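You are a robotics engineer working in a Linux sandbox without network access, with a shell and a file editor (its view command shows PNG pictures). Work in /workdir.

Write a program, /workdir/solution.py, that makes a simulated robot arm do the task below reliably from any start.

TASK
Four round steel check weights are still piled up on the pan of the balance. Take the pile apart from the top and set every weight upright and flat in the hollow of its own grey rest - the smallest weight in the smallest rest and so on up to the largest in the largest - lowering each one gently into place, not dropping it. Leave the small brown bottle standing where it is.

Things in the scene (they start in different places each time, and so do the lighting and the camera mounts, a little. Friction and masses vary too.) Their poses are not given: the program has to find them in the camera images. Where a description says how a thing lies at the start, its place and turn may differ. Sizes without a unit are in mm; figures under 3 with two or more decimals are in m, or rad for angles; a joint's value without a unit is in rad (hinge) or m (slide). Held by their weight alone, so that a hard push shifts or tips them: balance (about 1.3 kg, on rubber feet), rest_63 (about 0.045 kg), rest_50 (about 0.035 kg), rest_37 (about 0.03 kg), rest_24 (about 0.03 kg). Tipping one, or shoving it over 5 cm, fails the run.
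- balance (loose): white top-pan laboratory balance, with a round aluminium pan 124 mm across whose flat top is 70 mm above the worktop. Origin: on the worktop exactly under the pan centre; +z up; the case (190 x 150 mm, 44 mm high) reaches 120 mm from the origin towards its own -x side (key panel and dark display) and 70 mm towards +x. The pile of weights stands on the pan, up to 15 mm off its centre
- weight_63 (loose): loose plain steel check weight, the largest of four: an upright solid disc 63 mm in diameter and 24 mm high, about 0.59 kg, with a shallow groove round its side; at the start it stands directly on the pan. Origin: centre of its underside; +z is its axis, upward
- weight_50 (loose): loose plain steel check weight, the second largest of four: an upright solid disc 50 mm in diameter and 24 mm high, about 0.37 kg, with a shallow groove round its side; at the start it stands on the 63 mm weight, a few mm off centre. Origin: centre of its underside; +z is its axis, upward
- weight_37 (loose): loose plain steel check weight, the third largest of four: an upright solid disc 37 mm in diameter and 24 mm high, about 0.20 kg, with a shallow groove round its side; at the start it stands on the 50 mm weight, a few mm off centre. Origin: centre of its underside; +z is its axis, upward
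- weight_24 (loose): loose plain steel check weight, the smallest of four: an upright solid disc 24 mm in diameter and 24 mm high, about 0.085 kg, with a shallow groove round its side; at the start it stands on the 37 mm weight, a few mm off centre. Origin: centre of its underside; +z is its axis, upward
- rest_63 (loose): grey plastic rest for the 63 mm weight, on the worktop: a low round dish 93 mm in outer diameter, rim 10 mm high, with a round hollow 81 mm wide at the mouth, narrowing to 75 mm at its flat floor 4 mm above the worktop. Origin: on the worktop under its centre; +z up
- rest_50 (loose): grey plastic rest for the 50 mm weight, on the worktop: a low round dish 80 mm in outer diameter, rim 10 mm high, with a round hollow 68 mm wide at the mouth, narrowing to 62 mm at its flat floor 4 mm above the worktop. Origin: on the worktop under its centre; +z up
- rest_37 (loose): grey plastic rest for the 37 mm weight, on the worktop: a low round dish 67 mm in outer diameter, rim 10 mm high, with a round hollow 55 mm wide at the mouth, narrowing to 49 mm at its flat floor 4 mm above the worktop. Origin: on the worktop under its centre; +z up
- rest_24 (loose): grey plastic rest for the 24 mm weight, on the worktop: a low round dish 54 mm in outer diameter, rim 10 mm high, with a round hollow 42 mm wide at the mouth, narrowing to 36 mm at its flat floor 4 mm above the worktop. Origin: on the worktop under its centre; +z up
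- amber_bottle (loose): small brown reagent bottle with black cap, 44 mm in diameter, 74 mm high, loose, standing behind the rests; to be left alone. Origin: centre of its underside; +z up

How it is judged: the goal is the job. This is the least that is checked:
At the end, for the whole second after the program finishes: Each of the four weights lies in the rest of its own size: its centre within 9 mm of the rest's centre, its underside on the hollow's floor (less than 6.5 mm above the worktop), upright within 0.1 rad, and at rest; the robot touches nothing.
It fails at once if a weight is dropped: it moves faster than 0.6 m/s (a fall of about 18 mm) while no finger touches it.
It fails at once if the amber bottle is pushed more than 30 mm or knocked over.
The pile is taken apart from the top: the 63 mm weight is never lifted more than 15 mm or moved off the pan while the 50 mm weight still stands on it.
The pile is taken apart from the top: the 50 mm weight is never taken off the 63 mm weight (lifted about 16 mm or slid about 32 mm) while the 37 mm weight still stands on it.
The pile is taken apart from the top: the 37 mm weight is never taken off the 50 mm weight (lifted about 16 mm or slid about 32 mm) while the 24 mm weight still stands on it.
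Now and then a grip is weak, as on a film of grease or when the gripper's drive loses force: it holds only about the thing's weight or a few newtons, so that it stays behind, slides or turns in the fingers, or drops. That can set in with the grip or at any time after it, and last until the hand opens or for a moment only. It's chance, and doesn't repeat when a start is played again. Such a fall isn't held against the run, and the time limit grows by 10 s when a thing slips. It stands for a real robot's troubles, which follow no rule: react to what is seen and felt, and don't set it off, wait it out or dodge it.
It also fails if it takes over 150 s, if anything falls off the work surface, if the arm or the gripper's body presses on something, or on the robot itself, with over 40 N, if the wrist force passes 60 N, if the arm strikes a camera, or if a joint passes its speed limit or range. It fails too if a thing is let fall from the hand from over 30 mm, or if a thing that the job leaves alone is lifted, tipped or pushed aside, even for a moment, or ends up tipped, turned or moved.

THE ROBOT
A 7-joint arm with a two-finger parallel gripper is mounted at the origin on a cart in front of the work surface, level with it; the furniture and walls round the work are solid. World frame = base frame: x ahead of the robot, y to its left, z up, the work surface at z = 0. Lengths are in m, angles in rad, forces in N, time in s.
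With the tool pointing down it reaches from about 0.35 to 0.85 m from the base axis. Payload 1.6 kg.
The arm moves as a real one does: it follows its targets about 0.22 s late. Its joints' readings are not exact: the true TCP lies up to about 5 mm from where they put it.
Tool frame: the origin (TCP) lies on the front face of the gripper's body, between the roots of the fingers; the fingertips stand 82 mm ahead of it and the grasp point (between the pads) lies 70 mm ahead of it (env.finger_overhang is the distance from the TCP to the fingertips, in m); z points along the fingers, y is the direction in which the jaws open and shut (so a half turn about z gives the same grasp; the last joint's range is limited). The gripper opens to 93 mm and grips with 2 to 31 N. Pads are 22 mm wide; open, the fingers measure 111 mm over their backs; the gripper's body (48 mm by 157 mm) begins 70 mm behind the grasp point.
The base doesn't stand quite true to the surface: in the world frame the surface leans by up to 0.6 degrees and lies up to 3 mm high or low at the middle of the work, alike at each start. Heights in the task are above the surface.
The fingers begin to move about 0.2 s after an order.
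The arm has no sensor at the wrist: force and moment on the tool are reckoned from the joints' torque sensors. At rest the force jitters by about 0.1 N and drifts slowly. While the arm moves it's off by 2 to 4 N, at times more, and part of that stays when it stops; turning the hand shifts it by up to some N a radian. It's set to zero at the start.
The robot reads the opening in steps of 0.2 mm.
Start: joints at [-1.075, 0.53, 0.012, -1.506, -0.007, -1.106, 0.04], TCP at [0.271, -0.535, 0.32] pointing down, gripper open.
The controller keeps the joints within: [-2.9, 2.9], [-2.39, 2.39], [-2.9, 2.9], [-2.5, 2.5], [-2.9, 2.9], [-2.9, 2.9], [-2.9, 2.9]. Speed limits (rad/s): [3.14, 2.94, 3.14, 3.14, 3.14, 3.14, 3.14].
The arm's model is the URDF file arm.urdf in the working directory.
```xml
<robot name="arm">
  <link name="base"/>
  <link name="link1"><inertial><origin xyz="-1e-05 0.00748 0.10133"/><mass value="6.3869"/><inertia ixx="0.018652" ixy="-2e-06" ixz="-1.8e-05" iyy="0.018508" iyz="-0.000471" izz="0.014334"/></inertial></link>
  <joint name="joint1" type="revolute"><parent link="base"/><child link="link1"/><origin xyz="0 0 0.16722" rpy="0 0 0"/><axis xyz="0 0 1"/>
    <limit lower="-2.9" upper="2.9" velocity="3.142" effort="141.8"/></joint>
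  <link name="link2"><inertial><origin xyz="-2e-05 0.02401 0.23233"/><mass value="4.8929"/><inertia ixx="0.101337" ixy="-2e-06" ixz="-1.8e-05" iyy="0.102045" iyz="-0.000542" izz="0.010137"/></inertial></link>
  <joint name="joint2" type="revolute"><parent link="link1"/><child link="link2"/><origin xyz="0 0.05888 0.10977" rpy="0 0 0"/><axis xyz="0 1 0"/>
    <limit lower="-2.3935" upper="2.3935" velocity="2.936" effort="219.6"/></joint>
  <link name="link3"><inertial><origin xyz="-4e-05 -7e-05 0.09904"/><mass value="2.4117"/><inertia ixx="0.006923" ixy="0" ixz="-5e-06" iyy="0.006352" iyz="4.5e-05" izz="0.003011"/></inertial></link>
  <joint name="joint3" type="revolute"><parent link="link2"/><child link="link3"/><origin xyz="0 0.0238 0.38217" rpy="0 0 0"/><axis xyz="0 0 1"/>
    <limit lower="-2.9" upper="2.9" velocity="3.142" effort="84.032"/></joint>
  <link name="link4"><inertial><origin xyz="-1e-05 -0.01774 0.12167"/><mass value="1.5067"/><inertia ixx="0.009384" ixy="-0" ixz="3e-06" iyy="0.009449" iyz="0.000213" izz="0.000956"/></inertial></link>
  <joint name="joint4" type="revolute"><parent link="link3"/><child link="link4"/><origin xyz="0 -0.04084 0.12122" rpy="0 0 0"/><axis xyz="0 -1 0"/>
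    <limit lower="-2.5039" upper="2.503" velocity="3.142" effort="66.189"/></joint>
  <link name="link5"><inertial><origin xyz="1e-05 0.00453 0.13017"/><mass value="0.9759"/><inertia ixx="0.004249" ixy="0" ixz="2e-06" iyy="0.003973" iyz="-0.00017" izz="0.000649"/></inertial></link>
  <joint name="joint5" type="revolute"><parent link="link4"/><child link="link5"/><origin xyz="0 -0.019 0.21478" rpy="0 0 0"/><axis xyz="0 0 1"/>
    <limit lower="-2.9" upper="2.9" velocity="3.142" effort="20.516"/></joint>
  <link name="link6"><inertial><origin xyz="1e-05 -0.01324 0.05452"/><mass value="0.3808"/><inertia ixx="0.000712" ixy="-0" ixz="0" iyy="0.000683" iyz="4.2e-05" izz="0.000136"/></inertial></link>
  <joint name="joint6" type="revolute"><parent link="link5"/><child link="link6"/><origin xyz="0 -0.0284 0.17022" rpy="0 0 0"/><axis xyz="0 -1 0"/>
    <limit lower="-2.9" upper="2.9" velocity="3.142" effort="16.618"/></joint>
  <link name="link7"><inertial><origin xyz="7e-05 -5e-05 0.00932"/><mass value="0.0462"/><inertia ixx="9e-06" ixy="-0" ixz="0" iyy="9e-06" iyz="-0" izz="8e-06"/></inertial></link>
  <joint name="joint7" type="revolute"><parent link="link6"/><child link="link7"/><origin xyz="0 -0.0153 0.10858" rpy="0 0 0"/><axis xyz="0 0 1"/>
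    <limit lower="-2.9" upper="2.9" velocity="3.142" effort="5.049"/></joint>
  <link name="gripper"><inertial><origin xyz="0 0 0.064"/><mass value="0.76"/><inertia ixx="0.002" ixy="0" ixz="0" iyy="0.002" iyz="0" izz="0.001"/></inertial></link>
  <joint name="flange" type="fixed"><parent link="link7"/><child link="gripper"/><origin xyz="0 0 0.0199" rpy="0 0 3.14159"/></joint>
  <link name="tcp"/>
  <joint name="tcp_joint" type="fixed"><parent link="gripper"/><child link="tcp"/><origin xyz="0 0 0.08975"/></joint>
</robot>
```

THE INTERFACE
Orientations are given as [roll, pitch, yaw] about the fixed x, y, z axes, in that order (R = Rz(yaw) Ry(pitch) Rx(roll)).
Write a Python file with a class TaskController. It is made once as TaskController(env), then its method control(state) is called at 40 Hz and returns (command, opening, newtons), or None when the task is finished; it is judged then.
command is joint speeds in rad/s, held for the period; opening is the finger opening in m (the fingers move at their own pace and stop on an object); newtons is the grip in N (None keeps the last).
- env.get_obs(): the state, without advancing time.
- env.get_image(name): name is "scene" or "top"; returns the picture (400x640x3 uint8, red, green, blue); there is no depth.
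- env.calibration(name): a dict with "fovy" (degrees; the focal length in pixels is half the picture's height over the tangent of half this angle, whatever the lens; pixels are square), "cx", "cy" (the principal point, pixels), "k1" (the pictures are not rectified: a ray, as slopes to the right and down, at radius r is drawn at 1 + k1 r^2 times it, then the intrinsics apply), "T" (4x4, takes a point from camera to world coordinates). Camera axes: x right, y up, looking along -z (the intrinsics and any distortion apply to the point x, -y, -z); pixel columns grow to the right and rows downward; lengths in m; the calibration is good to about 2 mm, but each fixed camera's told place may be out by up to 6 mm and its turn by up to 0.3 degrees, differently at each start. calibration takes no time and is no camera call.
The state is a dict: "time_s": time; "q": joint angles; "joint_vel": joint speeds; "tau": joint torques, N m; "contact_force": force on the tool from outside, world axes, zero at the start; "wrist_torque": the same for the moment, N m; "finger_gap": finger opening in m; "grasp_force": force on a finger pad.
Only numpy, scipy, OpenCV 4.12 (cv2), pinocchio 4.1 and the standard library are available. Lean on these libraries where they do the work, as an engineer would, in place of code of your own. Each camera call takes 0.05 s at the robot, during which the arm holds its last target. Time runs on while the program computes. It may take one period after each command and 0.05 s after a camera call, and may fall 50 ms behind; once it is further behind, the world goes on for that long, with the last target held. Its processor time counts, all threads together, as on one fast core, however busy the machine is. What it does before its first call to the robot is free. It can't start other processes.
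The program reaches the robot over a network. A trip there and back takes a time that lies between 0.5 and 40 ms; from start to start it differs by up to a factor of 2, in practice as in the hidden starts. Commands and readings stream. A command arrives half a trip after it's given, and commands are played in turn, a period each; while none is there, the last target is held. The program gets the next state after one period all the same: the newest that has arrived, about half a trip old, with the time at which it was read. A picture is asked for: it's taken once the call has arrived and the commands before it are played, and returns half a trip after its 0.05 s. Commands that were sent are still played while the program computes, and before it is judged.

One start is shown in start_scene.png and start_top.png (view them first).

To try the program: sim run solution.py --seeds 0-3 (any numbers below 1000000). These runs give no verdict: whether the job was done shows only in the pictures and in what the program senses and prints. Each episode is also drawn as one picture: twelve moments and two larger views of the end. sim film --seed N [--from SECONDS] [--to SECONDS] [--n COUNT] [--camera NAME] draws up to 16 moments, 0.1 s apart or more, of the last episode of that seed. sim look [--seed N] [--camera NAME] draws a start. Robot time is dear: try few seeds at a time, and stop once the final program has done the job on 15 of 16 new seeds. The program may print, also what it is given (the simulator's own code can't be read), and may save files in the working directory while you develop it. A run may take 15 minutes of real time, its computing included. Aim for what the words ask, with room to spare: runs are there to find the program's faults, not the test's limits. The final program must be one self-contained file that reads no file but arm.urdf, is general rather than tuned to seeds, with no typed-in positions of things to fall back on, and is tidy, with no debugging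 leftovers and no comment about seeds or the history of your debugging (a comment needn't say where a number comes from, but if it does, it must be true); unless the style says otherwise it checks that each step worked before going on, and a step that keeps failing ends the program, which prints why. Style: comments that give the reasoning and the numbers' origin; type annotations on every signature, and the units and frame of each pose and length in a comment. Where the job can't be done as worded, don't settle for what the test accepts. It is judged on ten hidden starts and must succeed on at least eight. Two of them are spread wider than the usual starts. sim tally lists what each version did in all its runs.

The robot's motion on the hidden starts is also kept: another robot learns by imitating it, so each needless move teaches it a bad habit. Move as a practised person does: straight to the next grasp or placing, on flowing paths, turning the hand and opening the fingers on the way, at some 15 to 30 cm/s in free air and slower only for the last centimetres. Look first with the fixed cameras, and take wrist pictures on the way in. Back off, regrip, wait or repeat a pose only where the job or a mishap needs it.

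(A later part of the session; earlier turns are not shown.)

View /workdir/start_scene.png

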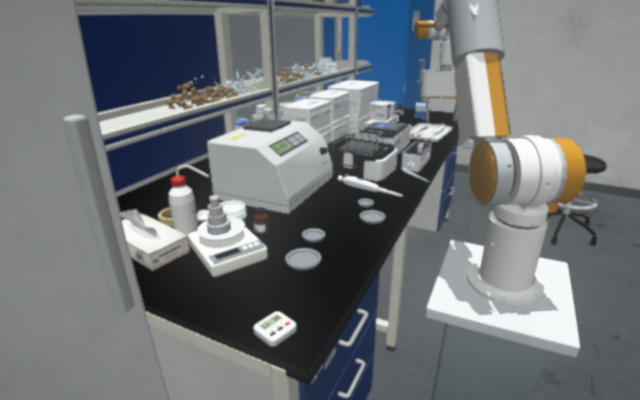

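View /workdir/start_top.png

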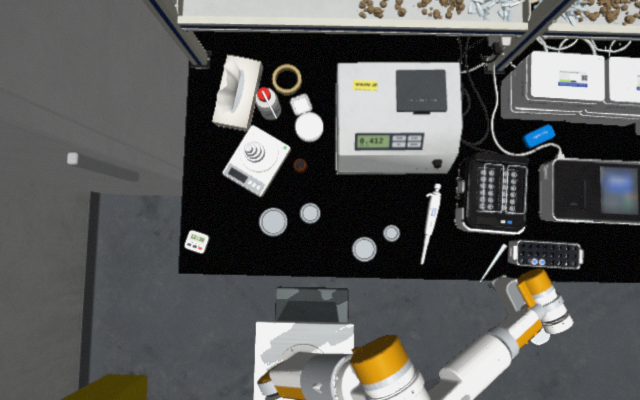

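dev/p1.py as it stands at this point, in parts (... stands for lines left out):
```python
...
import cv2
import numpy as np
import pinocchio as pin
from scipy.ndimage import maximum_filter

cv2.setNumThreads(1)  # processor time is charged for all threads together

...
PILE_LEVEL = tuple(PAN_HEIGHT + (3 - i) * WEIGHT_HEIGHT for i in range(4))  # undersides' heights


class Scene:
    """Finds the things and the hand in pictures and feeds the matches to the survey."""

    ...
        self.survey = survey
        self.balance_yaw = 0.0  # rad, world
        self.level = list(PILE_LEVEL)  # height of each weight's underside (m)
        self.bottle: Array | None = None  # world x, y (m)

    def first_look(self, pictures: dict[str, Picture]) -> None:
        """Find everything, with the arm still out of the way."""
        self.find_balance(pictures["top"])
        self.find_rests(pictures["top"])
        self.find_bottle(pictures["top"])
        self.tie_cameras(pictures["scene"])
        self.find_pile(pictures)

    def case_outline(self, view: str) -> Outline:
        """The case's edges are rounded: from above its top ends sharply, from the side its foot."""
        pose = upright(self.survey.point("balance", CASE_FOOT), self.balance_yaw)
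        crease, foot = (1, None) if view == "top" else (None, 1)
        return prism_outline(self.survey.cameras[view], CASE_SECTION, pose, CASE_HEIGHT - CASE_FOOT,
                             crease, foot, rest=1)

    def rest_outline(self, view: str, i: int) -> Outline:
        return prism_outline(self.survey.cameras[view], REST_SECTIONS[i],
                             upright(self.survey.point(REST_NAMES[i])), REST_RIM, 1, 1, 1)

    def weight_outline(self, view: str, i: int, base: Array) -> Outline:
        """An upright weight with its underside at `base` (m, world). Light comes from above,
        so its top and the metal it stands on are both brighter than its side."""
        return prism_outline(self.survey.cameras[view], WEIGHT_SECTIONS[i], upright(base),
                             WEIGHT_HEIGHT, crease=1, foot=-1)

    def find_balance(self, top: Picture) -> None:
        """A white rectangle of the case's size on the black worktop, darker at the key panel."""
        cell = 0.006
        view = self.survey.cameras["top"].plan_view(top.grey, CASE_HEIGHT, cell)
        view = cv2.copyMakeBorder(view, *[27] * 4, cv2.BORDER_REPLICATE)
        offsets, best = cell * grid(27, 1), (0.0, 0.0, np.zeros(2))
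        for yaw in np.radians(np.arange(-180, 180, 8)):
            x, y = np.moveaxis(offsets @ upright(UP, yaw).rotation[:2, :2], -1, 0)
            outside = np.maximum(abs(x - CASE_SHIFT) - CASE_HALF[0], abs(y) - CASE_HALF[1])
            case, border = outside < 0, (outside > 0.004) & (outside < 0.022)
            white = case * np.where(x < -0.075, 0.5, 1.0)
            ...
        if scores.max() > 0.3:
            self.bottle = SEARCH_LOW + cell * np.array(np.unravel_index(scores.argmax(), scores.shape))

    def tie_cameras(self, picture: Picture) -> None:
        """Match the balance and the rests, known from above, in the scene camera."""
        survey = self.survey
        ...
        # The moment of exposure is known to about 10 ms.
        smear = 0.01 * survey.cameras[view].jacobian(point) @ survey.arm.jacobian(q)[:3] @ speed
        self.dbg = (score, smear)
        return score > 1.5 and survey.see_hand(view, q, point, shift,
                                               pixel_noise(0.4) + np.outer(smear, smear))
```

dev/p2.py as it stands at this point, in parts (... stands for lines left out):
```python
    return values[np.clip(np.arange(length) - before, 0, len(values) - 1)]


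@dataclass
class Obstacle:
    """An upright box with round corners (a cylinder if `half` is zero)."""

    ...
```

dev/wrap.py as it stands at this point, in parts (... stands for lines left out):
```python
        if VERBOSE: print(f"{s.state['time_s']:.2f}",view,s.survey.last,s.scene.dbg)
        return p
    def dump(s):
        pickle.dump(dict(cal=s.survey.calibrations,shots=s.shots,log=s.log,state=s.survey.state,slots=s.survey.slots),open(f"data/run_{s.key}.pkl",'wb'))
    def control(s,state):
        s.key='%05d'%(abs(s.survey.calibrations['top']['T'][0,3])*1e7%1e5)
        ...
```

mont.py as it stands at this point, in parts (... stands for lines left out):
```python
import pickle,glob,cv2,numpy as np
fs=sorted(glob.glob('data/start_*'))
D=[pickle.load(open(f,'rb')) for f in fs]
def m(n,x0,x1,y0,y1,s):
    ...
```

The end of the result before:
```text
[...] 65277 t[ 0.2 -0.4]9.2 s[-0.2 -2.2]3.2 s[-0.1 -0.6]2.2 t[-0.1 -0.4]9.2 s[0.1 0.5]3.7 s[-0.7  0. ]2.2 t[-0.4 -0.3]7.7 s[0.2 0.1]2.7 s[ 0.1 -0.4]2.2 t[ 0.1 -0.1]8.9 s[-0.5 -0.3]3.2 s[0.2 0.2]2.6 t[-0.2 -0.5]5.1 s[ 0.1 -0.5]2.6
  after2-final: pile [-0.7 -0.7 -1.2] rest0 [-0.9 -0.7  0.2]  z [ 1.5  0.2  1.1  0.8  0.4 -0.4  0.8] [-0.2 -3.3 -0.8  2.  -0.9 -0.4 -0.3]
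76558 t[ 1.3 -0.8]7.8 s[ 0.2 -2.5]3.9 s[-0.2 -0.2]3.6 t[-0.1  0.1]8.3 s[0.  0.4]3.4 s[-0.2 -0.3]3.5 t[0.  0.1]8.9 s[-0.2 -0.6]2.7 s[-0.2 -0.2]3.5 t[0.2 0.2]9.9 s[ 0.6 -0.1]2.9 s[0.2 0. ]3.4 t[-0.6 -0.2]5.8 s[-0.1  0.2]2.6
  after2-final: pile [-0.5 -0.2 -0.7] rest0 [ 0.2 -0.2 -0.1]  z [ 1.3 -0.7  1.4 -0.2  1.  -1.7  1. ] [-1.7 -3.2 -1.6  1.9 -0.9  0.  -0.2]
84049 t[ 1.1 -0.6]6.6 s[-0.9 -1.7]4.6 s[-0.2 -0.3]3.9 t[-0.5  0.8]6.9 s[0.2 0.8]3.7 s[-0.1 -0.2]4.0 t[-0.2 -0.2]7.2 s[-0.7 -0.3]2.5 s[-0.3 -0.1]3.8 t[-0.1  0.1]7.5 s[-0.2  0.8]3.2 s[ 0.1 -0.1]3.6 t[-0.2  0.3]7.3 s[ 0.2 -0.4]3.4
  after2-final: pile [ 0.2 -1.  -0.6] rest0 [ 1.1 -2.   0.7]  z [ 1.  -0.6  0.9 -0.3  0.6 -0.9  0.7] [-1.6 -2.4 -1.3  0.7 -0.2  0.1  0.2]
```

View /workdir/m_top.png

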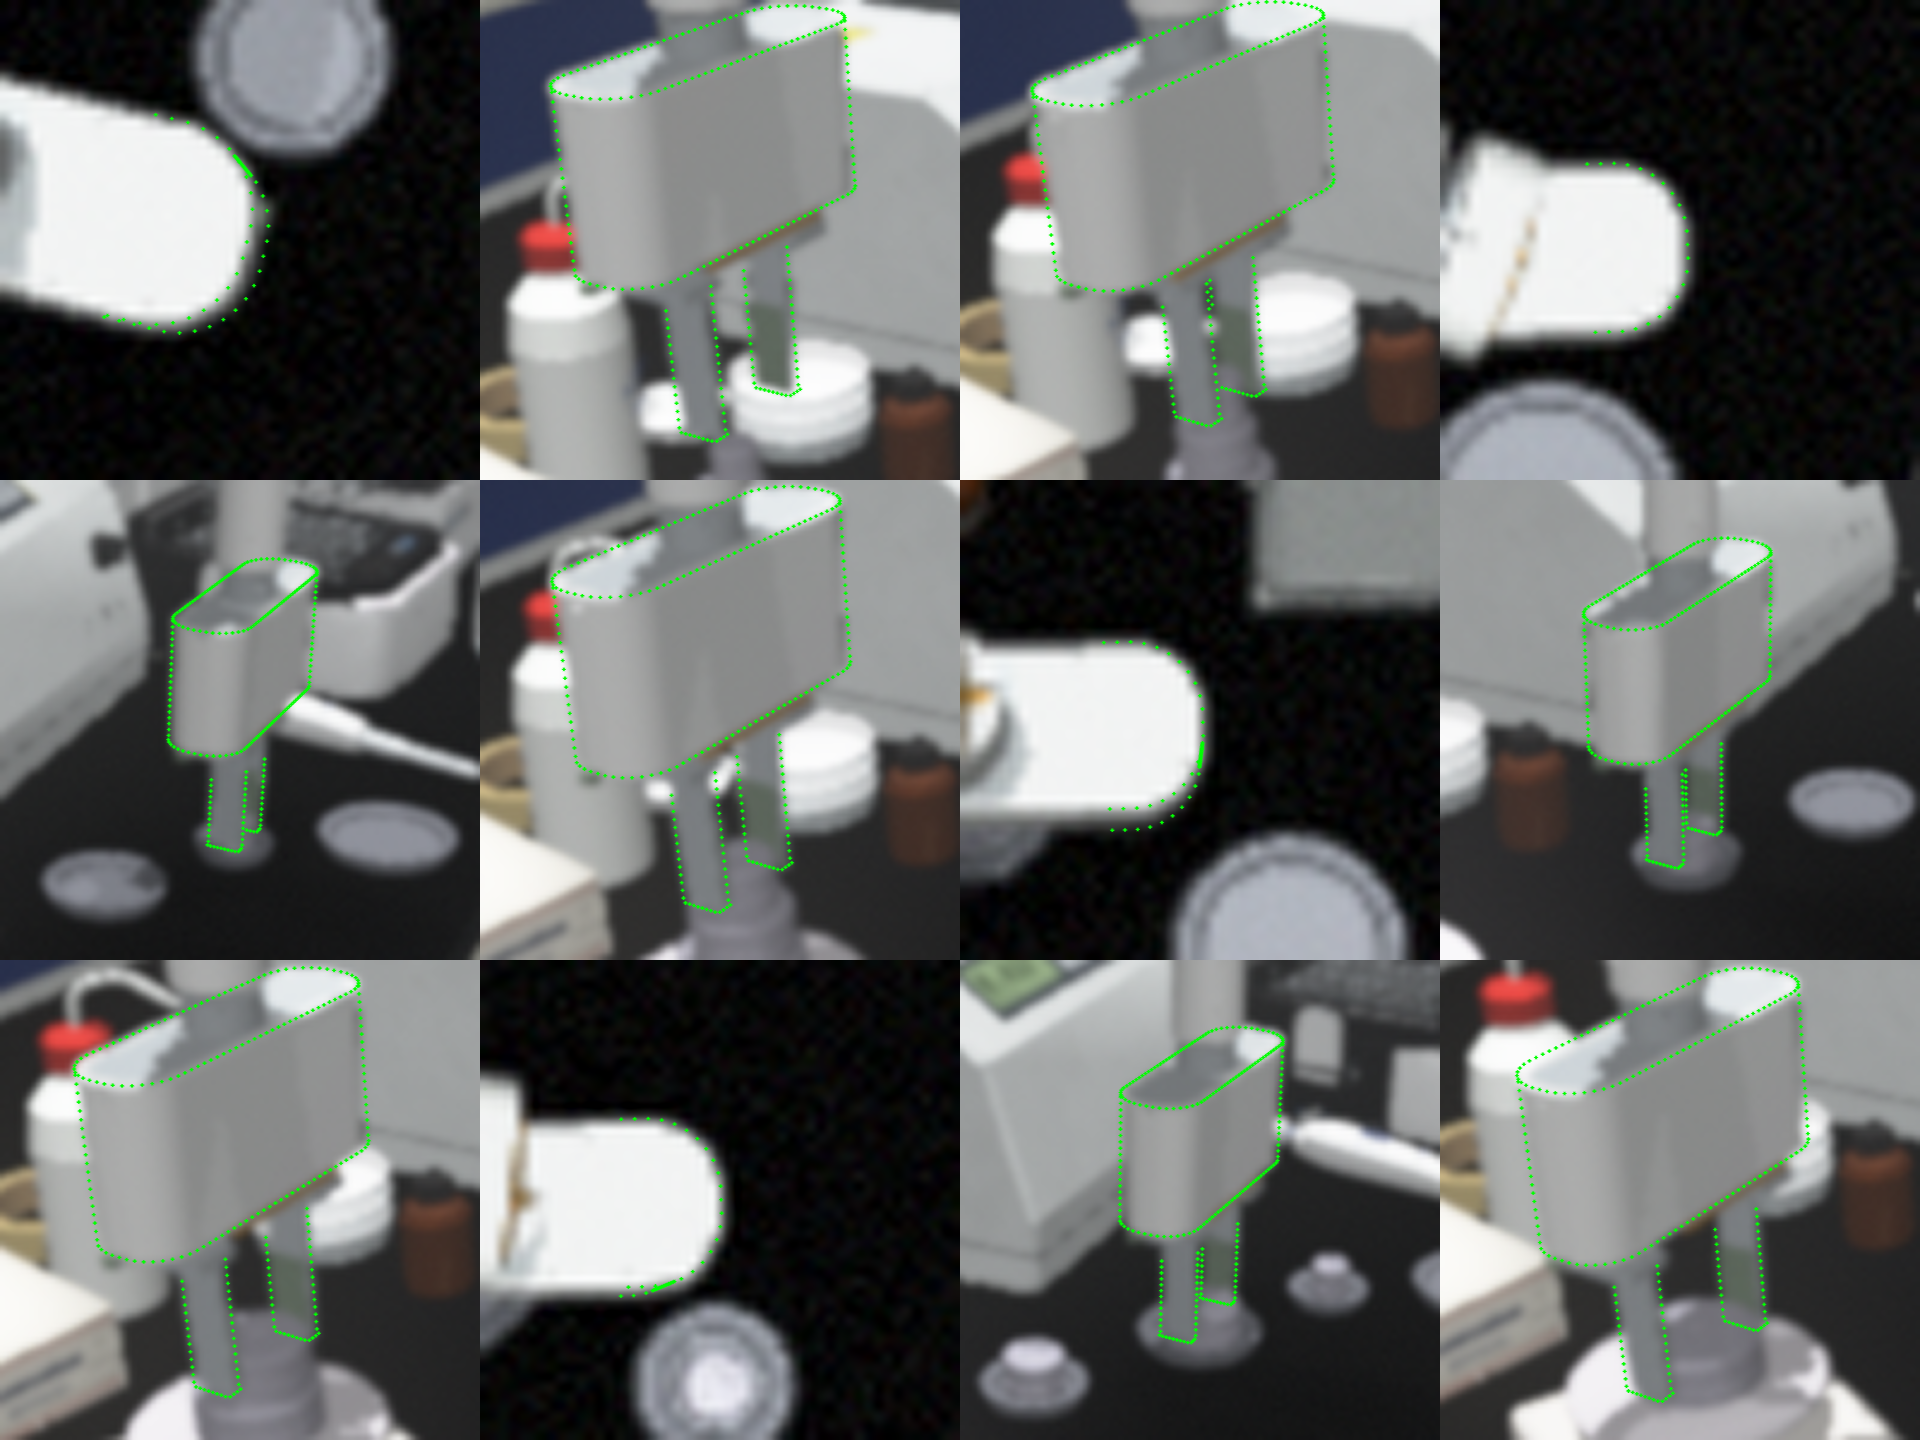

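```bash
cd /workdir; python3 - <<'E'
import re
s=open('dev/p1.py').read()
# strip offline debugging
s=re.sub(r"\n +self\.dbg[^\n]*","",s); s=re.sub(r"\n +self\.last = [^\n]*","",s)
s=s.replace("from scipy.ndimage import maximum_filter\n","from scipy.ndimage import convolve1d, maximum_filter\n")
s=s.replace('''        return score > 1.5 and survey.see_hand(view, q, point, shift,
                                               pixel_noise(0.4) + np.outer(smear, smear))''','''        # From above only the strong edge against the black worktop can be told from shadows.
        return score > (5.0 if view == "top" else 1.8) and survey.see_hand(
            view, q, point, shift, pixel_noise(0.4) + np.outer(smear, smear))''')
obst='''@dataclass
class Obstacle:
    """An upright box with round corners (a cylinder if `half` is zero)."""

    top: Array  # middle of its top (m, world)
    radius: float  # of the corners (m)
    half: Sequence[float] = (0.0, 0.0)  # half sizes without the corners (m)
    yaw: float = 0.0  # rad, world

    def distance(self, xy: Array) -> Array:
        """Level distance (m) from world x, y to its side; negative inside."""
        beyond = abs((xy - self.top[:2]) @ upright(UP, self.yaw).rotation[:2, :2]) - self.half
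        return (np.linalg.norm(np.maximum(beyond, 0), axis=-1) + np.minimum(beyond.max(-1), 0)
                - self.radius)


'''
s=s.replace("class Scene:",obst+"class Scene:")
s=s.replace('''  # world x, y (m)

    def first_look''','''  # world x, y (m)
        self.walls: list[Obstacle] = []  # bulky clutter of unknown height
        self.first: dict[str, Picture] = {}

    def first_look''')
s=s.replace('''        self.find_pile(pictures)

''','''        self.find_pile(pictures)
        self.find_walls(pictures["top"])
        self.first = pictures

    def balance_parts(self) -> list[Obstacle]:
        """The case and the pan."""
        case = upright(self.survey.point("balance", CASE_HEIGHT), self.balance_yaw)
        return [Obstacle(case.act(np.array([CASE_SHIFT, 0, 0])), 0.0, CASE_HALF, self.balance_yaw),
                Obstacle(self.survey.point("balance", PAN_HEIGHT), PAN_RADIUS)]

    def weights(self, without: int | None = None) -> list[Obstacle]:
        return [Obstacle(self.survey.point(WEIGHT_NAMES[i], self.level[i] + WEIGHT_HEIGHT),
                         WEIGHT_RADIUS[i]) for i in range(4) if i != without]

    def rests(self) -> list[Obstacle]:
        return [Obstacle(self.survey.point(name, REST_RIM), radius)
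                for name, radius in zip(REST_NAMES, REST_RADIUS)]

    def obstacles(self, without: int | None = None) -> list[Obstacle]:
        """All that the hand may pass over, but for one weight."""
        everywhere = Obstacle(self.survey.above(Survey.MIDDLE, REST_RIM), 2.0)
        if self.bottle is None:  # then it could be anywhere
            bottle = Obstacle(self.survey.above(Survey.MIDDLE, BOTTLE_HEIGHT), 2.0)
        else:  # found to within some 8 mm
            bottle = Obstacle(self.survey.above(self.bottle, BOTTLE_HEIGHT), BOTTLE_RADIUS + 0.008)
        return [everywhere, bottle, *self.balance_parts(), *self.weights(without)]

''')
s=s.replace('''    def tie_cameras(''','''    def find_walls(self, top: Picture) -> None:
        """Take every other white thing over 7 cm across as too tall to pass over.

        Seen from above, a thing covers its own footprint, so its patch is a safe bound."""
        cell = 0.003
        view = self.survey.cameras["top"].plan_view(top.grey, 0.0, cell)
        xy = SEARCH_LOW + cell * np.moveaxis(np.indices(view.shape), 0, -1)
        bright = view > np.median(view) + 45
        bright &= self.balance_parts()[0].distance(xy) > 0.03
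        for rest in self.rests():
            bright &= rest.distance(xy) > 0.006
        bulky = cv2.morphologyEx(bright.astype(np.uint8), cv2.MORPH_OPEN, np.ones((23, 23), np.uint8))
        count, labels = cv2.connectedComponents(bulky)
        for patch in (labels == label for label in range(1, count)):
            if view[patch].mean() > 125:  # the floor beside the bench is darker
                centre, size, angle = cv2.minAreaRect(xy[patch].astype(np.float32))
                self.walls.append(Obstacle(np.append(centre, np.inf), cell, np.array(size) / 2,
                                           np.radians(angle)))

    def tie_cameras(''')
s+='''
    def glimpse(self, picture: Picture, i: int, base: Array) -> Array | None:
        """Look with the scene camera alone for weight i upright near `base` (m, world).

        Returns the world x, y (m) of the weight, if it stands at that z."""
        outline = self.weight_outline("scene", i, base)
        offsets = grid(0.014, 0.0007)
        slope = self.survey.cameras["scene"].jacobian(base)[:, :2]
        scores = edge_scores(picture, outline, offsets @ slope.T)
        offset = offsets.reshape(-1, 2)[scores.argmax()]
        score = scores.max() / np.linalg.norm(outline.normals, axis=1).sum()
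        self.dbg = (score, offset * 1000)
        return base[:2] + offset if score > 1.5 and np.linalg.norm(offset) < 0.012 else None
'''
open('dev/p1.py','w').write(s)

s=open('dev/p2.py').read()
head=s[:s.index('@dataclass\nclass Obstacle')]
open('dev/p2.py','w').write(head+'''def clearance_of(obstacle: Obstacle, xy: Array, yaw: Array, places: Array, radius: float) -> Array:
    """Level distance (m) from an obstacle to discs of `radius` (m) at `places` (m) along the
    closing axis of a hand at world x, y (m) and yaw (rad)."""
    axis = np.stack([-np.sin(yaw), np.cos(yaw)], -1)
    return obstacle.distance(xy + places[:, None, None] * axis).min(0) - radius


def body_clearance(obstacle: Obstacle, xy: Array, yaw: Array) -> Array:
    """The same for the gripper's body."""
    places = np.linspace(-1, 1, 9) * (BODY_HALF[1] - BODY_HALF[0])
    return clearance_of(obstacle, xy, yaw, places, BODY_HALF[0])


def level_path(start: Array, goal: Array, walls: Sequence[Obstacle]) -> tuple[Array, Array]:
    """Hand poses along a straight line, bowed towards the robot if the body would near a wall.

    Also returns the share of the way done at each pose."""
    share = stroke(max(stroke_ticks(np.linalg.norm((goal - start)[:2]), LEVEL_SPEED),
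                       stroke_ticks(abs(goal - start)[3:].max(), TURN_SPEED)))
    choices = []
    for bow in np.arange(0, 0.1, 0.01):
        path = start + share[:, None] * (goal - start)
        path[:, 0] -= bow * 4 * share * (1 - share)
        rooms = [body_clearance(wall, path[:, :2], path[:, 3]) for wall in walls]
        # Wanted: 2 cm, or as much as there is at the ends.
        lack = max((min(0.02, room[0], room[-1]) - room.min() for room in rooms), default=0.0)
        choices.append((max(lack, 0.002), path))
    return min(choices, key=lambda choice: choice[0])[1], share


def cruising_heights(floor: Array) -> Array:
    """A smooth z (m) for each period that stays over `floor`, with one summit and no dips."""
    floor = np.minimum(np.maximum.accumulate(floor), np.maximum.accumulate(floor[::-1])[::-1])
    ticks = np.arange(len(floor))
    floor = (floor - RISE_SPEED / RATE * abs(ticks[:, None] - ticks)).max(1)
    window = np.hanning(15)
    return convolve1d(maximum_filter(floor, 11, mode="nearest"), window / window.sum(), mode="nearest")


def climb(rise: float, allowed: Array, hop_ticks: int) -> tuple[int, Array]:
    """Rise by `rise` (m) to the cruising height; the first 2 cm take `hop_ticks` periods.

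    `allowed` says how far (m) under it the hand may still be in each period of the level move.
    Returns the periods by which the rise must lead that move, and the rise left in each period.
    """
    hop = min(0.02, rise)
    rest, delay = stroke(stroke_ticks(rise - hop, RISE_SPEED)), hop_ticks // 2
    length = max(hop_ticks, delay + len(rest))
    left = (rise - hop * extend(stroke(hop_ticks, 10), 0, length)
            - (rise - hop) * extend(np.r_[0, rest], delay - 1, length))
    lead = next(lead for lead in range(length + 1)
                if (extend(left, -lead, len(allowed)) <= allowed + 0.001).all())
    return lead, left


def plan_path(start: Array, goal: Array, obstacles: Sequence[Obstacle], walls: Sequence[Obstacle],
              radius: float, clearance: float, landing: int, low: bool = False) -> Array:
    """An arc from one hand pose to another: a pose (world x, y, z, yaw, tilt) for each period.

    The fingers with their load are a disc of `radius` (m) that stays `clearance` (m) over the
    obstacles, except in a steep funnel at either end. The last 2 cm take `landing` periods.
    A `low` path comes down as soon as there is room, as one carries a thing that must not fall.
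    """
    level, share = level_path(start, goal, walls)
    floor = np.full(len(level), min(start[2], goal[2]))
    for obstacle in obstacles:
        under_hand = obstacle.distance(level[:, :2]) < radius + 0.015
        under_body = body_clearance(obstacle, level[:, :2], level[:, 3]) < 0.012
        floor = np.maximum(floor, np.where(under_hand, obstacle.top[2] + clearance, -1))
        floor = np.maximum(floor, np.where(under_body, obstacle.top[2] + 0.015 - FINGER_LENGTH, -1))
    first, last = max(floor[0], start[2]), max(floor[-1], goal[2])
    cruise = np.maximum(floor, np.r_[first, floor[1:-1], last] if low else first + share * (last - first))
    cruise = cruising_heights(cruise)
    span = np.linalg.norm((goal - start)[:2])
    for end, away in ((start, share * span), (goal, (1 - share) * span)):
        funnel = end[2] + 6 * np.maximum(away - 0.001, 0)
        floor = np.where(away < 0.012, np.minimum(floor, funnel), floor)
    allowed = np.maximum(cruise - floor, 0)
    lead, up = climb(cruise[0] - start[2], allowed, 16)
    trail, down = climb(cruise[-1] - goal[2], allowed[::-1], landing)
    length = max(lead + len(level) + trail, len(up), len(down))
    level[:, 2] = cruise
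    path = extend(level, lead, length)
    path[:, 2] -= extend(up, 0, length) + extend(down, 0, length)[::-1]
    path[:, 2] = np.maximum(path[:, 2], min(start[2], goal[2]))
    return np.vstack([path, goal])


# ------------------------------------------------------------------ the job
Steps = Generator[None, None, Any]  # yields once for each control period
EXPOSURE_AGE = 0.06  # s from a picture's exposure to the state that comes with it (measured)
# Three times the largest weight's 5.8 N, yet low enough that a weight pressed on its rest
# slides in the fingers well before the wrist's 60 N.
GRIP_FORCE = (10.0, 12.0, 15.0, 18.0)
ATTEMPTS = 5  # for each weight


def tool_pose(pose: Array) -> pin.SE3:
    """World pose of the fingertips at x, y, z (m), yaw and tilt about the closing axis (rad)."""
    return pin.SE3(pin.rpy.rpyToMatrix(np.pi, pose[4], pose[3]), pose[:3].copy())


class TaskController:
    """Runs the job as a generator that edits `path`, from which each period takes one pose."""

    def __init__(self, env: Any) -> None:
        self.env, self.arm = env, Arm()
        self.survey = Survey(self.arm, {view: env.calibration(view) for view in ("top", "scene")})
        self.scene = Scene(self.survey)
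        self.state = env.get_obs()
        self.q = np.array(self.state["q"], float)  # joint targets (rad)
        start = self.arm.pose(self.q)
        # Hand poses are world x, y, z (m), yaw, tilt (rad) of the fingertips by the joint readings.
        self.pose = np.r_[start.translation, pin.rpy.matrixToRpy(start.rotation)[2], 0.0]
        self.lookout = self.pose.copy()  # from here the arm hides nothing from the cameras
        self.path = np.empty((0, 5))
        self.opening, self.force = MAX_OPENING, GRIP_FORCE[0]
        self.lift: deque[float] = deque(maxlen=16)  # latest upward forces on the tool (N)
        self.hand_seen = False
        self.job = self.run()

    def control(self, state: dict[str, Any]) -> tuple[Array, float, float] | None:
        self.state = state
        self.lift.append(state["contact_force"][2])
        try:
            next(self.job)
        except StopIteration:
            return None
        except TaskError as error:
            print(f"Stopped: {error}")
            return None
        if len(self.path):
            self.pose, self.path = self.path[0], self.path[1:]
        speed = (self.arm.solve(tool_pose(self.pose), self.q) - self.q) * RATE
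        speed /= max(1.0, np.abs(speed).max() / 2.0)  # the joints' limits are about 3 rad/s
        self.q = self.q + speed / RATE
        return speed, self.opening, self.force

    # --- moving and feeling
    def commanded(self, point: Array, yaw: float, tilt: float = 0.0) -> Array:
        """The hand pose that truly brings the fingertips to a world point (m)."""
        pose = np.r_[point, yaw, tilt]
        q = self.arm.solve(tool_pose(pose), self.q, 8)
        pose[:3] -= self.survey.hand(q).translation - self.arm.pose(q).translation
        return pose

    def tips(self) -> Array:
        """Where the fingertips truly are now (m, world)."""
        return self.survey.hand(self.state["q"]).translation

    def steer(self, goal: Array, ticks: int = 14) -> None:
        """Blend a change of goal into the path under way."""
        path = np.vstack([self.pose, self.path])
        path = extend(path, -1, max(len(self.path), ticks))
        self.path = path + extend(stroke(ticks), 0, len(path))[:, None] * (goal - path[-1])

    def brake(self) -> None:
        """Slow down to a stop along the path under way, within 0.25 s."""
        path = np.vstack([self.pose, self.path])
        at = np.cumsum(np.linspace(0.9, 0.0, 10))
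        self.path = np.stack([np.interp(at, np.arange(len(path)), part) for part in path.T], -1)

    def stop_descent(self) -> None:
        """Call the target back to the present height: it runs 0.22 s ahead of the arm."""
        self.path = self.path[:0]
        self.pose = self.pose.copy()
        self.pose[2] = self.arm.pose(self.state["q"]).translation[2]

    def push(self) -> float:
        """Sudden upward force on the tool (N); the reading's slow errors of some N cancel."""
        return self.lift[-1] - float(np.median(self.lift))

    def wait(self, seconds: float) -> Steps:
        for _ in range(round(seconds * RATE)):
            yield

    def finish_path(self, settle: float = 0.0) -> Steps:
        while len(self.path):
            yield
        yield from self.wait(settle)

    def free_yaw(self, point: Array, i: int, preferred: float) -> float:
        """The yaw (rad) nearest `preferred` that leaves the hand room round weight i.

        `point` is where the fingertips are to be (m, world)."""
        yaws = np.array(sorted(np.radians(np.arange(-90, 91, 5)), key=lambda yaw: abs(yaw - preferred)))
        fingers = np.array([-1, 1]) * (WEIGHT_RADIUS[i] + 0.01)
        room = np.full(len(yaws), 0.022)  # enough
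        for obstacle in self.scene.obstacles(i)[1:] + self.scene.walls:
            if obstacle.top[2] > point[2] + FINGER_LENGTH - 0.015:
                room = np.minimum(room, body_clearance(obstacle, point[:2], yaws))
            if obstacle.top[2] > point[2] - 0.002:  # fingers need only half of that room
                room = np.minimum(room, 2 * clearance_of(obstacle, point[:2], yaws, fingers, 0.013))
        return float(yaws[room.argmax()])

    # --- looking
    def picture(self, view: str) -> Picture:
        picture = Picture(self.env.get_image(view))
        self.state = self.env.get_obs()
        return picture

    def look_at_hand(self, view: str) -> bool:
        if view == "top" and self.pose[3] < -0.9:  # the forearm hides the end that is matched
            return False
        picture, state = self.picture(view), self.state
        q = state["q"] - EXPOSURE_AGE * state["joint_vel"]
        return self.scene.see_hand(view, picture, q, state["joint_vel"], state["finger_gap"])

    # --- the steps
    def run(self) -> Steps:
        self.scene.first_look({view: self.picture(view) for view in ("top", "scene")})
        for i in range(4):
            yield from self.move_weight(i)
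        yield from self.rise_clear()

    def move_weight(self, i: int) -> Steps:
        """Bring weight i to its rest, finding it again after each mishap."""
        for _ in range(ATTEMPTS):
            if not (yield from self.fetch(i)):
                yield from self.search(i)
            elif (yield from self.deliver(i)):
                return
            if self.scene.in_rest(i):
                return
        raise TaskError(f"{WEIGHT_NAMES[i]} was not in its rest after {ATTEMPTS} attempts")

    def grip_point(self, i: int) -> Array:
        """Where the fingertips take hold of weight i as it stands (m, world)."""
        return self.survey.point(WEIGHT_NAMES[i], self.scene.level[i] + GRIP_LEVEL)

    def seat_point(self, i: int) -> Array:
        """Where they are when it stands in its rest (m, world)."""
        return self.survey.point(REST_NAMES[i], REST_FLOOR + GRIP_LEVEL)

    def fetch(self, i: int) -> Steps:
        """Reach for weight i and grip it; returns whether it is in the fingers."""
        yaw = self.free_yaw(self.grip_point(i), i, self.free_yaw(self.seat_point(i), i, 0.0))
        opening = min(MAX_OPENING, 2 * WEIGHT_RADIUS[i] + 0.02)
        # Until the hand has been seen its height is in doubt, so aim 8 mm high.
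        looks = [] if self.hand_seen else ["top", "scene"]
        goal = self.commanded(self.grip_point(i) + 0.008 * len(looks[:1]) * UP, yaw)
        if np.linalg.norm((goal - self.pose)[:4]) < 0.005:  # the fingers are round it already
            self.steer(goal, 6)
        else:
            self.path = plan_path(self.pose, goal, self.scene.obstacles(), self.scene.walls,
                                  opening / 2 + 0.01, 0.025 if looks else 0.012, 24 if looks else 18)
        start = self.pose
        while len(self.path):
            if self.pose[2] > start[2] + 0.015 or start[2] > goal[2] + 0.015:
                self.opening = opening
            # From above while it is over the black worktop, from the side as it slows down.
            if looks and (np.linalg.norm((goal - self.pose)[:2]) < 0.16 if looks[0] == "top"
                          else len(self.path) < 8):
                self.look_at_hand(looks.pop(0))
                self.steer(self.commanded(self.grip_point(i) + 0.008 * len(looks) * UP, yaw))
            if self.push() > 8.0:
                self.stop_descent()
                return False
            yield
        self.hand_seen = True
        # The fingers start 0.2 s after the order, by when the arm has settled.
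        yield from self.wait(0.15)
        self.opening, self.force = 0.0, GRIP_FORCE[i]
        yield from self.wait(0.2)
        self.look_at_hand("scene")
        gaps = deque(maxlen=5)
        for _ in range(2 * RATE):
            gaps.append(self.state["finger_gap"])
            if self.state["grasp_force"] > 0.7 * self.force or (len(gaps) == 5 and np.ptp(gaps) < 3e-4):
                break
            yield
        return abs(self.state["finger_gap"] - 2 * WEIGHT_RADIUS[i]) < 0.004

    def deliver(self, i: int) -> Steps:
        """Carry weight i to its rest; returns whether it was felt to stand on the rest's floor."""
        origin, yaw = self.grip_point(i), self.pose[3]
        seat = self.seat_point(i)
        seat[2] += self.tips()[2] - origin[2] - 0.001  # held as it was truly gripped
        outcome = yield from self.lower(i, seat, self.free_yaw(seat, i, yaw), abort_near=self.pose)
        if outcome == "weak":  # put it back and grip anew
            self.brake()
            yield from self.finish_path()
            outcome = yield from self.lower(i, origin, yaw)
            if outcome != "lost":
                yield from self.release(i)
                return False
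        if outcome == "seated":
            yield from self.release(i)
            self.scene.put_weight(i, seat[:2], REST_FLOOR)
            return True
        where = self.tips()
        if outcome == "lost":
            self.brake()
            self.opening = 2 * WEIGHT_RADIUS[i] + 0.016
            yield from self.finish_path()
        else:
            yield from self.release(i)
        yield from self.rise_clear()
        # Most often it has stayed where it stood, or stands in its rest.
        for place, level in ((origin, self.scene.level[i]), (seat, REST_FLOOR)):
            if np.linalg.norm(where - place) < 0.04:
                xy = self.scene.glimpse(self.picture("scene"), i, self.survey.above(place[:2], level))
                if xy is not None and (place is origin or np.linalg.norm(xy - seat[:2]) < 0.005):
                    self.scene.put_weight(i, xy, level)
                    return False
        yield from self.search(i)
        return False

    def lower(self, i: int, point: Array, yaw: float, abort_near: Array | None = None) -> Steps:
        """Carry the weight until it stands, expected with the fingertips at `point` (m, world).

        Returns "seated" if it stood at that height, "unsure" if at another, "lost" if it left
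        the fingers, and "weak" if the grip gave way within 1 cm of the hand pose `abort_near`.
        """
        radius = WEIGHT_RADIUS[i]
        # A weight can slide 14 mm down the pads and still be held; it must clear things then too.
        self.path = plan_path(self.pose, self.commanded(point + 0.001 * UP, yaw),
                              self.scene.obstacles(i), self.scene.walls, radius + 0.009,
                              GRIP_LEVEL + 0.022, 28, low=True)
        early_load = None  # upward force (N) before a touch that came too early
        while True:
            offset = self.tips() - point
            if self.state["finger_gap"] < 2 * radius - 0.003:
                return "lost"
            if (abort_near is not None and self.state["grasp_force"] < 0.5 * self.force
                    and np.linalg.norm((self.pose - abort_near)[:2]) < 0.01):
                return "weak"
            if early_load is not None:
                if offset[2] < 0.001 or self.lift[-1] - early_load > 25.0:
                    break
            elif np.linalg.norm(offset[:2]) < 0.008 and offset[2] < 0.025:
                if self.push() > (4.0 if len(self.path) else 2.5):
                    self.stop_descent()
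                    if offset[2] < 0.003:
                        return "seated"
                    # It hangs low or askew, or has met the rim: ease the grip and press on
                    # slowly, so that it slides back up the pads and comes to lie flat.
                    early_load, self.force = float(np.median(self.lift)), 0.5 * GRIP_FORCE[i]
                elif offset[2] < -0.0035:  # any lower and the fingertips would meet the rim
                    break
            if not len(self.path):
                # The arm gives about 1 mm under 10 N and stops 0.2 s late: 6 mm/s keeps it to 15 N.
                self.pose = self.pose - [0, 0, 0.006 / RATE, 0, 0]
                if self.pose[2] < point[2] - 0.03:
                    break
            yield
        self.stop_descent()
        return "unsure"

    def release(self, i: int) -> Steps:
        """Open the fingers, and use the 0.2 s they take to start for a look at the hand."""
        self.opening = 2 * WEIGHT_RADIUS[i] + 0.016
        yield from self.wait(0.1)
        if i < 3:
            self.look_at_hand("top")
            self.look_at_hand("scene")
        for _ in range(2 * RATE):
            if self.state["finger_gap"] > 2 * WEIGHT_RADIUS[i] + 0.004:
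                return
            yield
        raise TaskError("the fingers did not open")

    def rise_clear(self) -> Steps:
        """Rise until the fingertips are 2 cm over the tops of the weights under them."""
        tips = self.tips()
        tops = [thing.top[2] for thing in self.scene.weights() if thing.distance(tips[:2]) < 0.03]
        seat = REST_FLOOR + WEIGHT_HEIGHT
        goal = self.pose.copy()
        goal[2] = max(goal[2], max([seat, *tops]) + 0.02)
        self.steer(goal, stroke_ticks(goal[2] - self.pose[2], RISE_SPEED))
        yield from self.finish_path(0.3)

    def search(self, i: int) -> Steps:
        """Move the arm out of the cameras' way and find weight i, wherever it went."""
        self.opening = max(self.opening, min(MAX_OPENING, self.state["finger_gap"] + 0.016))
        yield from self.wait(0.3)
        self.path = plan_path(self.pose, self.lookout, self.scene.obstacles(), self.scene.walls,
                              0.06, 0.04, 8)
        yield from self.finish_path(0.2)
        self.scene.find_stray({view: self.picture(view) for view in ("top", "scene")}, i)
''')
s=open('dev/p1.py').read()
s+='''
    def put_weight(self, i: int, xy: Array, level: float) -> None:
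        """Note that weight i stands at world x, y (m) with its underside at height `level`."""
        self.survey.put(WEIGHT_NAMES[i], xy)
        self.level[i] = level

    def in_rest(self, i: int) -> bool:
        """Whether weight i was last found within the 6 mm of play on its rest's floor."""
        offset = self.survey.point(WEIGHT_NAMES[i]) - self.survey.point(REST_NAMES[i])
        return self.level[i] == REST_FLOOR and bool(np.linalg.norm(offset) < 0.0055)

    def find_stray(self, pictures: dict[str, Picture], i: int) -> None:
        raise TaskError("stray")
'''
open('dev/p1.py','w').write(s)
E
cat > dev/wrap.py <<'E'

import pickle,time,os
_T=TaskController
class _Env:
    def __init__(s,env,o): s.e=env; s.o=o
    def __getattr__(s,k): return getattr(s.e,k)
    def get_image(s,n):
        before=s.o.state; im=s.e.get_image(n); s.o.shots.append((n,im,before,s.e.get_obs())); return im
class TaskController(_T):
    def __init__(s,env):
        s.shots=[]; s.log=[]; s.real=env; s.strays=[]; s.drop=None; s.done=set()
        super().__init__(_Env(env,s)); np.set_printoptions(precision=1,suppress=True,linewidth=200)
        s.key=TAG+'%05d'%(abs(s.survey.calibrations['top']['T'][0,3])*1e7%1e5); print('key',s.key)
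        s.rng=np.random.default_rng(int(s.key[-5:])+SALT)
        fs=s.scene.find_stray; gl=s.scene.glimpse
        def find_stray(P,i):
            pickle.dump((s.survey.calibrations,s.survey.state,s.survey.cov,s.survey.slots,s.scene.balance_yaw,list(s.scene.level),s.scene.bottle,{v:s.scene.first[v].rgb for v in P},{v:P[v].rgb for v in P},i),open(f"data/stray_{s.key}_{i}_{len(s.strays)}.pkl",'wb'))
            s.strays.append(i); fs(P,i); s.say('stray',i,s.survey.point(WEIGHT_NAMES[i])*1000,s.scene.level[i],getattr(s.scene,'dbg',''))
        def glimpse(*a):
            r=gl(*a); s.say('glimpse',r is not None,getattr(s.scene,'dbg','')); return r
        s.scene.find_stray=find_stray; s.scene.glimpse=glimpse
    def say(s,*a): print(f"{s.state['time_s']:.1f}",*a)
    def fetch(s,i,*a):
        r=yield from super().fetch(i,*a)
        if not r: s.say('fetch failed',i,s.state['finger_gap'])
        return r
    def lower(s,i,point,yaw,**k):
        if i in DROP and i not in s.done:
            s.done.add(i); s.drop=[i,s.rng.uniform(*WHEN),0,None]
        r=yield from super().lower(i,point,yaw,**k); s.drop=None
        s.say('lower',i,r,(s.tips()-point)*1000,round(np.degrees(yaw)))
        return r
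    def dump(s):
        pickle.dump(dict(cal=s.survey.calibrations,shots=s.shots,log=s.log,state=s.survey.state,slots=s.survey.slots),open(f"data/run_{s.key}.pkl",'wb'))
    def control(s,state):
        r=super().control(state)
        s.log.append((state,s.pose.copy(),s.opening))
        if r is None:
            for n in('top','scene'): s.env.get_image(n)
            s.dump()
        elif s.drop:
            d=s.drop
            if d[3] is None: d[3]=int(d[1]*len(s.path))
            d[2]+=1
            if d[3]<d[2]<=d[3]+8: r=(r[0],2*WEIGHT_RADIUS[d[0]]+.0008,2.0)
        return r
E
cat > mk.sh <<'E'
cat dev/p1.py dev/p2.py > dev/sol.py; cat dev/sol.py dev/wrap.py > devrun.py
echo "TAG='$1'; DROP=${2:-[]}; WHEN=${3:-(0.1,0.75)}; SALT=${4:-0}" >> devrun.py
E
sh mk.sh a; cat > dev/t7.py <<'E'
import sys,pickle,glob,time; sys.path.insert(0,'dev')
from sol import *
np.set_printoptions(precision=3,suppress=True,linewidth=200)
# offline: plan every leg for every saved start, report time, speed, wall room
class E:
    def __init__(s,D): s.D=D
    def calibration(s,n): return s.D[n][0]
    def get_image(s,n): return s.D[n][1][0]
    def get_obs(s): return {'q':np.array([-1.075, 0.53, 0.012, -1.506, -0.007, -1.106, 0.04])}
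img=np.full((1200,1800,3),255,np.uint8)
for k,f in enumerate(sorted(glob.glob('data/start_*'))):
    T=TaskController(E(pickle.load(open(f,'rb')))); sc=T.scene; sc.first_look({v:T.picture(v) for v in('top','scene')})
    o=[];pose=T.pose;tm=0
    for i in range(4):
        y=T.free_yaw(T.seat_point(i),i,0); y0=T.free_yaw(T.grip_point(i),i,y)
        t=time.process_time(); a=plan_path(pose,T.commanded(T.grip_point(i),y0),sc.obstacles(),sc.walls,WEIGHT_RADIUS[i]+.02,.012,18); tm=max(tm,time.process_time()-t)
        b=plan_path(a[-1],T.commanded(T.seat_point(i),y),sc.obstacles(i),sc.walls,WEIGHT_RADIUS[i]+.009,.032,28,True)
        sc.put_weight(i,T.seat_point(i)[:2],.004)
        p=np.vstack([pose,a,b]); pose=b[-1]; v=np.diff(p[:,:3],axis=0)*40
        o.append(f"y{np.degrees(y0):.0f}/{np.degrees(y):.0f} T{len(a)/40:.1f}/{len(b)/40:.1f} v{np.linalg.norm(v,axis=1).max():.2f} a{np.linalg.norm(np.diff(v,axis=0),axis=1).max()*40:.1f} w{min(body_clearance(w,p[:,:2],p[:,3]).min() for w in sc.walls)*1000:.0f}")
        if k<8:
          for pp,c in((a,(255,0,0)),(b,(0,0,255))):
            for x in pp: cv2.circle(img,(int((k%2)*900+400-x[1]*1000),int(k//2*300+280-x[2]*1000)),1,c,-1)
    print(k,len(sc.walls),f'{tm:.3f}',' | '.join(o))
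print(sc.walls); cv2.imwrite('z.png',img)
E
OMP_NUM_THREADS=1 python3 dev/t7.py
```

View /workdir/z.png

```text
0 3 0.005 y0/0 T3.8/3.0 v0.34 a1.4 w27 | y0/0 T2.8/2.0 v0.33 a1.4 w25 | y0/0 T1.8/2.5 v0.33 a1.6 w23 | y0/0 T2.2/1.6 v0.30 a1.4 w22
1 3 0.005 y0/0 T3.6/1.4 v0.41 a4.7 w108 | y0/0 T1.4/2.5 v0.37 a4.9 w97 | y0/0 T2.3/2.8 v0.32 a1.3 w96 | y0/0 T2.6/3.0 v0.32 a1.3 w92
2 3 0.005 y0/0 T3.8/2.4 v0.33 a1.4 w95 | y0/0 T2.1/2.0 v0.33 a1.5 w50 | y0/0 T1.7/2.6 v0.32 a4.2 w42 | y0/0 T2.4/1.7 v0.29 a2.1 w43
3 3 0.005 y0/0 T3.7/1.4 v0.39 a2.6 w44 | y0/0 T1.4/2.8 v0.37 a2.9 w44 | y0/0 T2.6/2.1 v0.33 a1.4 w90 | y0/0 T1.9/2.6 v0.32 a1.3 w36
4 3 0.005 y0/0 T3.9/2.9 v0.33 a1.4 w97 | y0/0 T2.6/2.0 v0.33 a1.4 w48 | y0/0 T1.8/2.4 v0.33 a1.5 w48 | y0/0 T2.3/3.1 v0.32 a1.3 w77
5 3 0.005 y0/0 T3.7/2.7 v0.33 a1.4 w34 | y0/0 T2.5/1.5 v0.39 a1.4 w35 | y-35/-35 T1.5/2.1 v0.35 a4.4 w23 | y0/0 T2.0/2.8 v0.32 a1.3 w23
6 3 0.005 y0/0 T3.2/2.2 v0.33 a1.4 w127 | y0/0 T1.9/1.5 v0.38 a4.6 w42 | y0/0 T1.5/1.6 v0.35 a4.4 w42 | y0/0 T1.5/2.5 v0.33 a1.7 w84
7 3 0.006 y0/0 T4.0/2.9 v0.33 a1.4 w45 | y0/0 T2.7/2.1 v0.33 a1.4 w46 | y0/0 T1.9/2.5 v0.32 a1.5 w105 | y0/0 T2.3/3.2 v0.32 a1.9 w49
8 3 0.006 y0/0 T3.4/2.4 v0.33 a1.4 w49 | y-30/-30 T2.1/1.4 v0.39 a3.0 w23 | y0/0 T1.4/2.6 v0.37 a2.4 w23 | y0/0 T2.5/1.9 v0.31 a1.3 w90
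9 3 0.006 y0/0 T4.1/2.7 v0.33 a1.4 w114 | y0/0 T2.5/2.6 v0.32 a4.8 w34 | y0/0 T2.5/3.5 v0.33 a3.2 w34 | y0/0 T3.3/3.0 v0.32 a1.9 w124
10 3 0.005 y0/0 T3.9/3.2 v0.33 a1.4 w103 | y0/0 T3.0/2.8 v0.33 a1.3 w76 | y0/0 T2.5/2.2 v0.30 a4.8 w23 | y0/0 T2.2/2.4 v0.33 a1.4 w23
11 3 0.005 y0/0 T3.2/1.4 v0.42 a4.7 w51 | y0/0 T1.4/2.3 v0.39 a5.2 w51 | y0/0 T2.0/1.8 v0.32 a1.3 w62 | y0/0 T1.6/2.5 v0.32 a1.5 w46
12 3 0.006 y0/0 T3.8/1.4 v0.41 a4.7 w72 | y0/0 T1.4/2.8 v0.38 a4.9 w27 | y0/0 T2.6/2.3 v0.33 a1.4 w27 | y0/0 T2.1/3.0 v0.32 a1.3 w35
13 3 0.006 y0/0 T3.9/1.4 v0.39 a2.7 w103 | y0/0 T1.4/2.6 v0.37 a3.1 w102 | y-35/-35 T2.4/2.1 v0.30 a4.7 w26 | y0/0 T2.1/2.9 v0.32 a1.4 w26
14 3 0.006 y0/0 T4.0/3.2 v0.33 a1.4 w71 | y0/0 T3.0/1.9 v0.33 a1.7 w71 | y0/0 T1.7/2.7 v0.33 a1.6 w46 | y0/0 T2.5/2.2 v0.33 a1.4 w45
15 3 0.005 y0/0 T3.6/2.7 v0.33 a1.4 w149 | y0/0 T2.5/1.7 v0.34 a1.9 w133 | y0/0 T1.6/1.4 v0.36 a4.8 w133 | y0/0 T1.3/2.4 v0.34 a4.8 w113
[Obstacle(top=array([ 0.739, -0.285,    inf]), radius=0.003, half=array([0.195, 0.099]), yaw=np.float64(1.5707963267948966)), Obstacle(top=array([0.798, 0.003,   inf]), radius=0.003, half=array([0.036, 0.037]), yaw=np.float64(1.5707963267948966)), Obstacle(top=array([0.814, 0.264,   inf]), radius=0.003, half=array([0.063, 0.024]), yaw=np.float64(1.5707963267948966))]
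```

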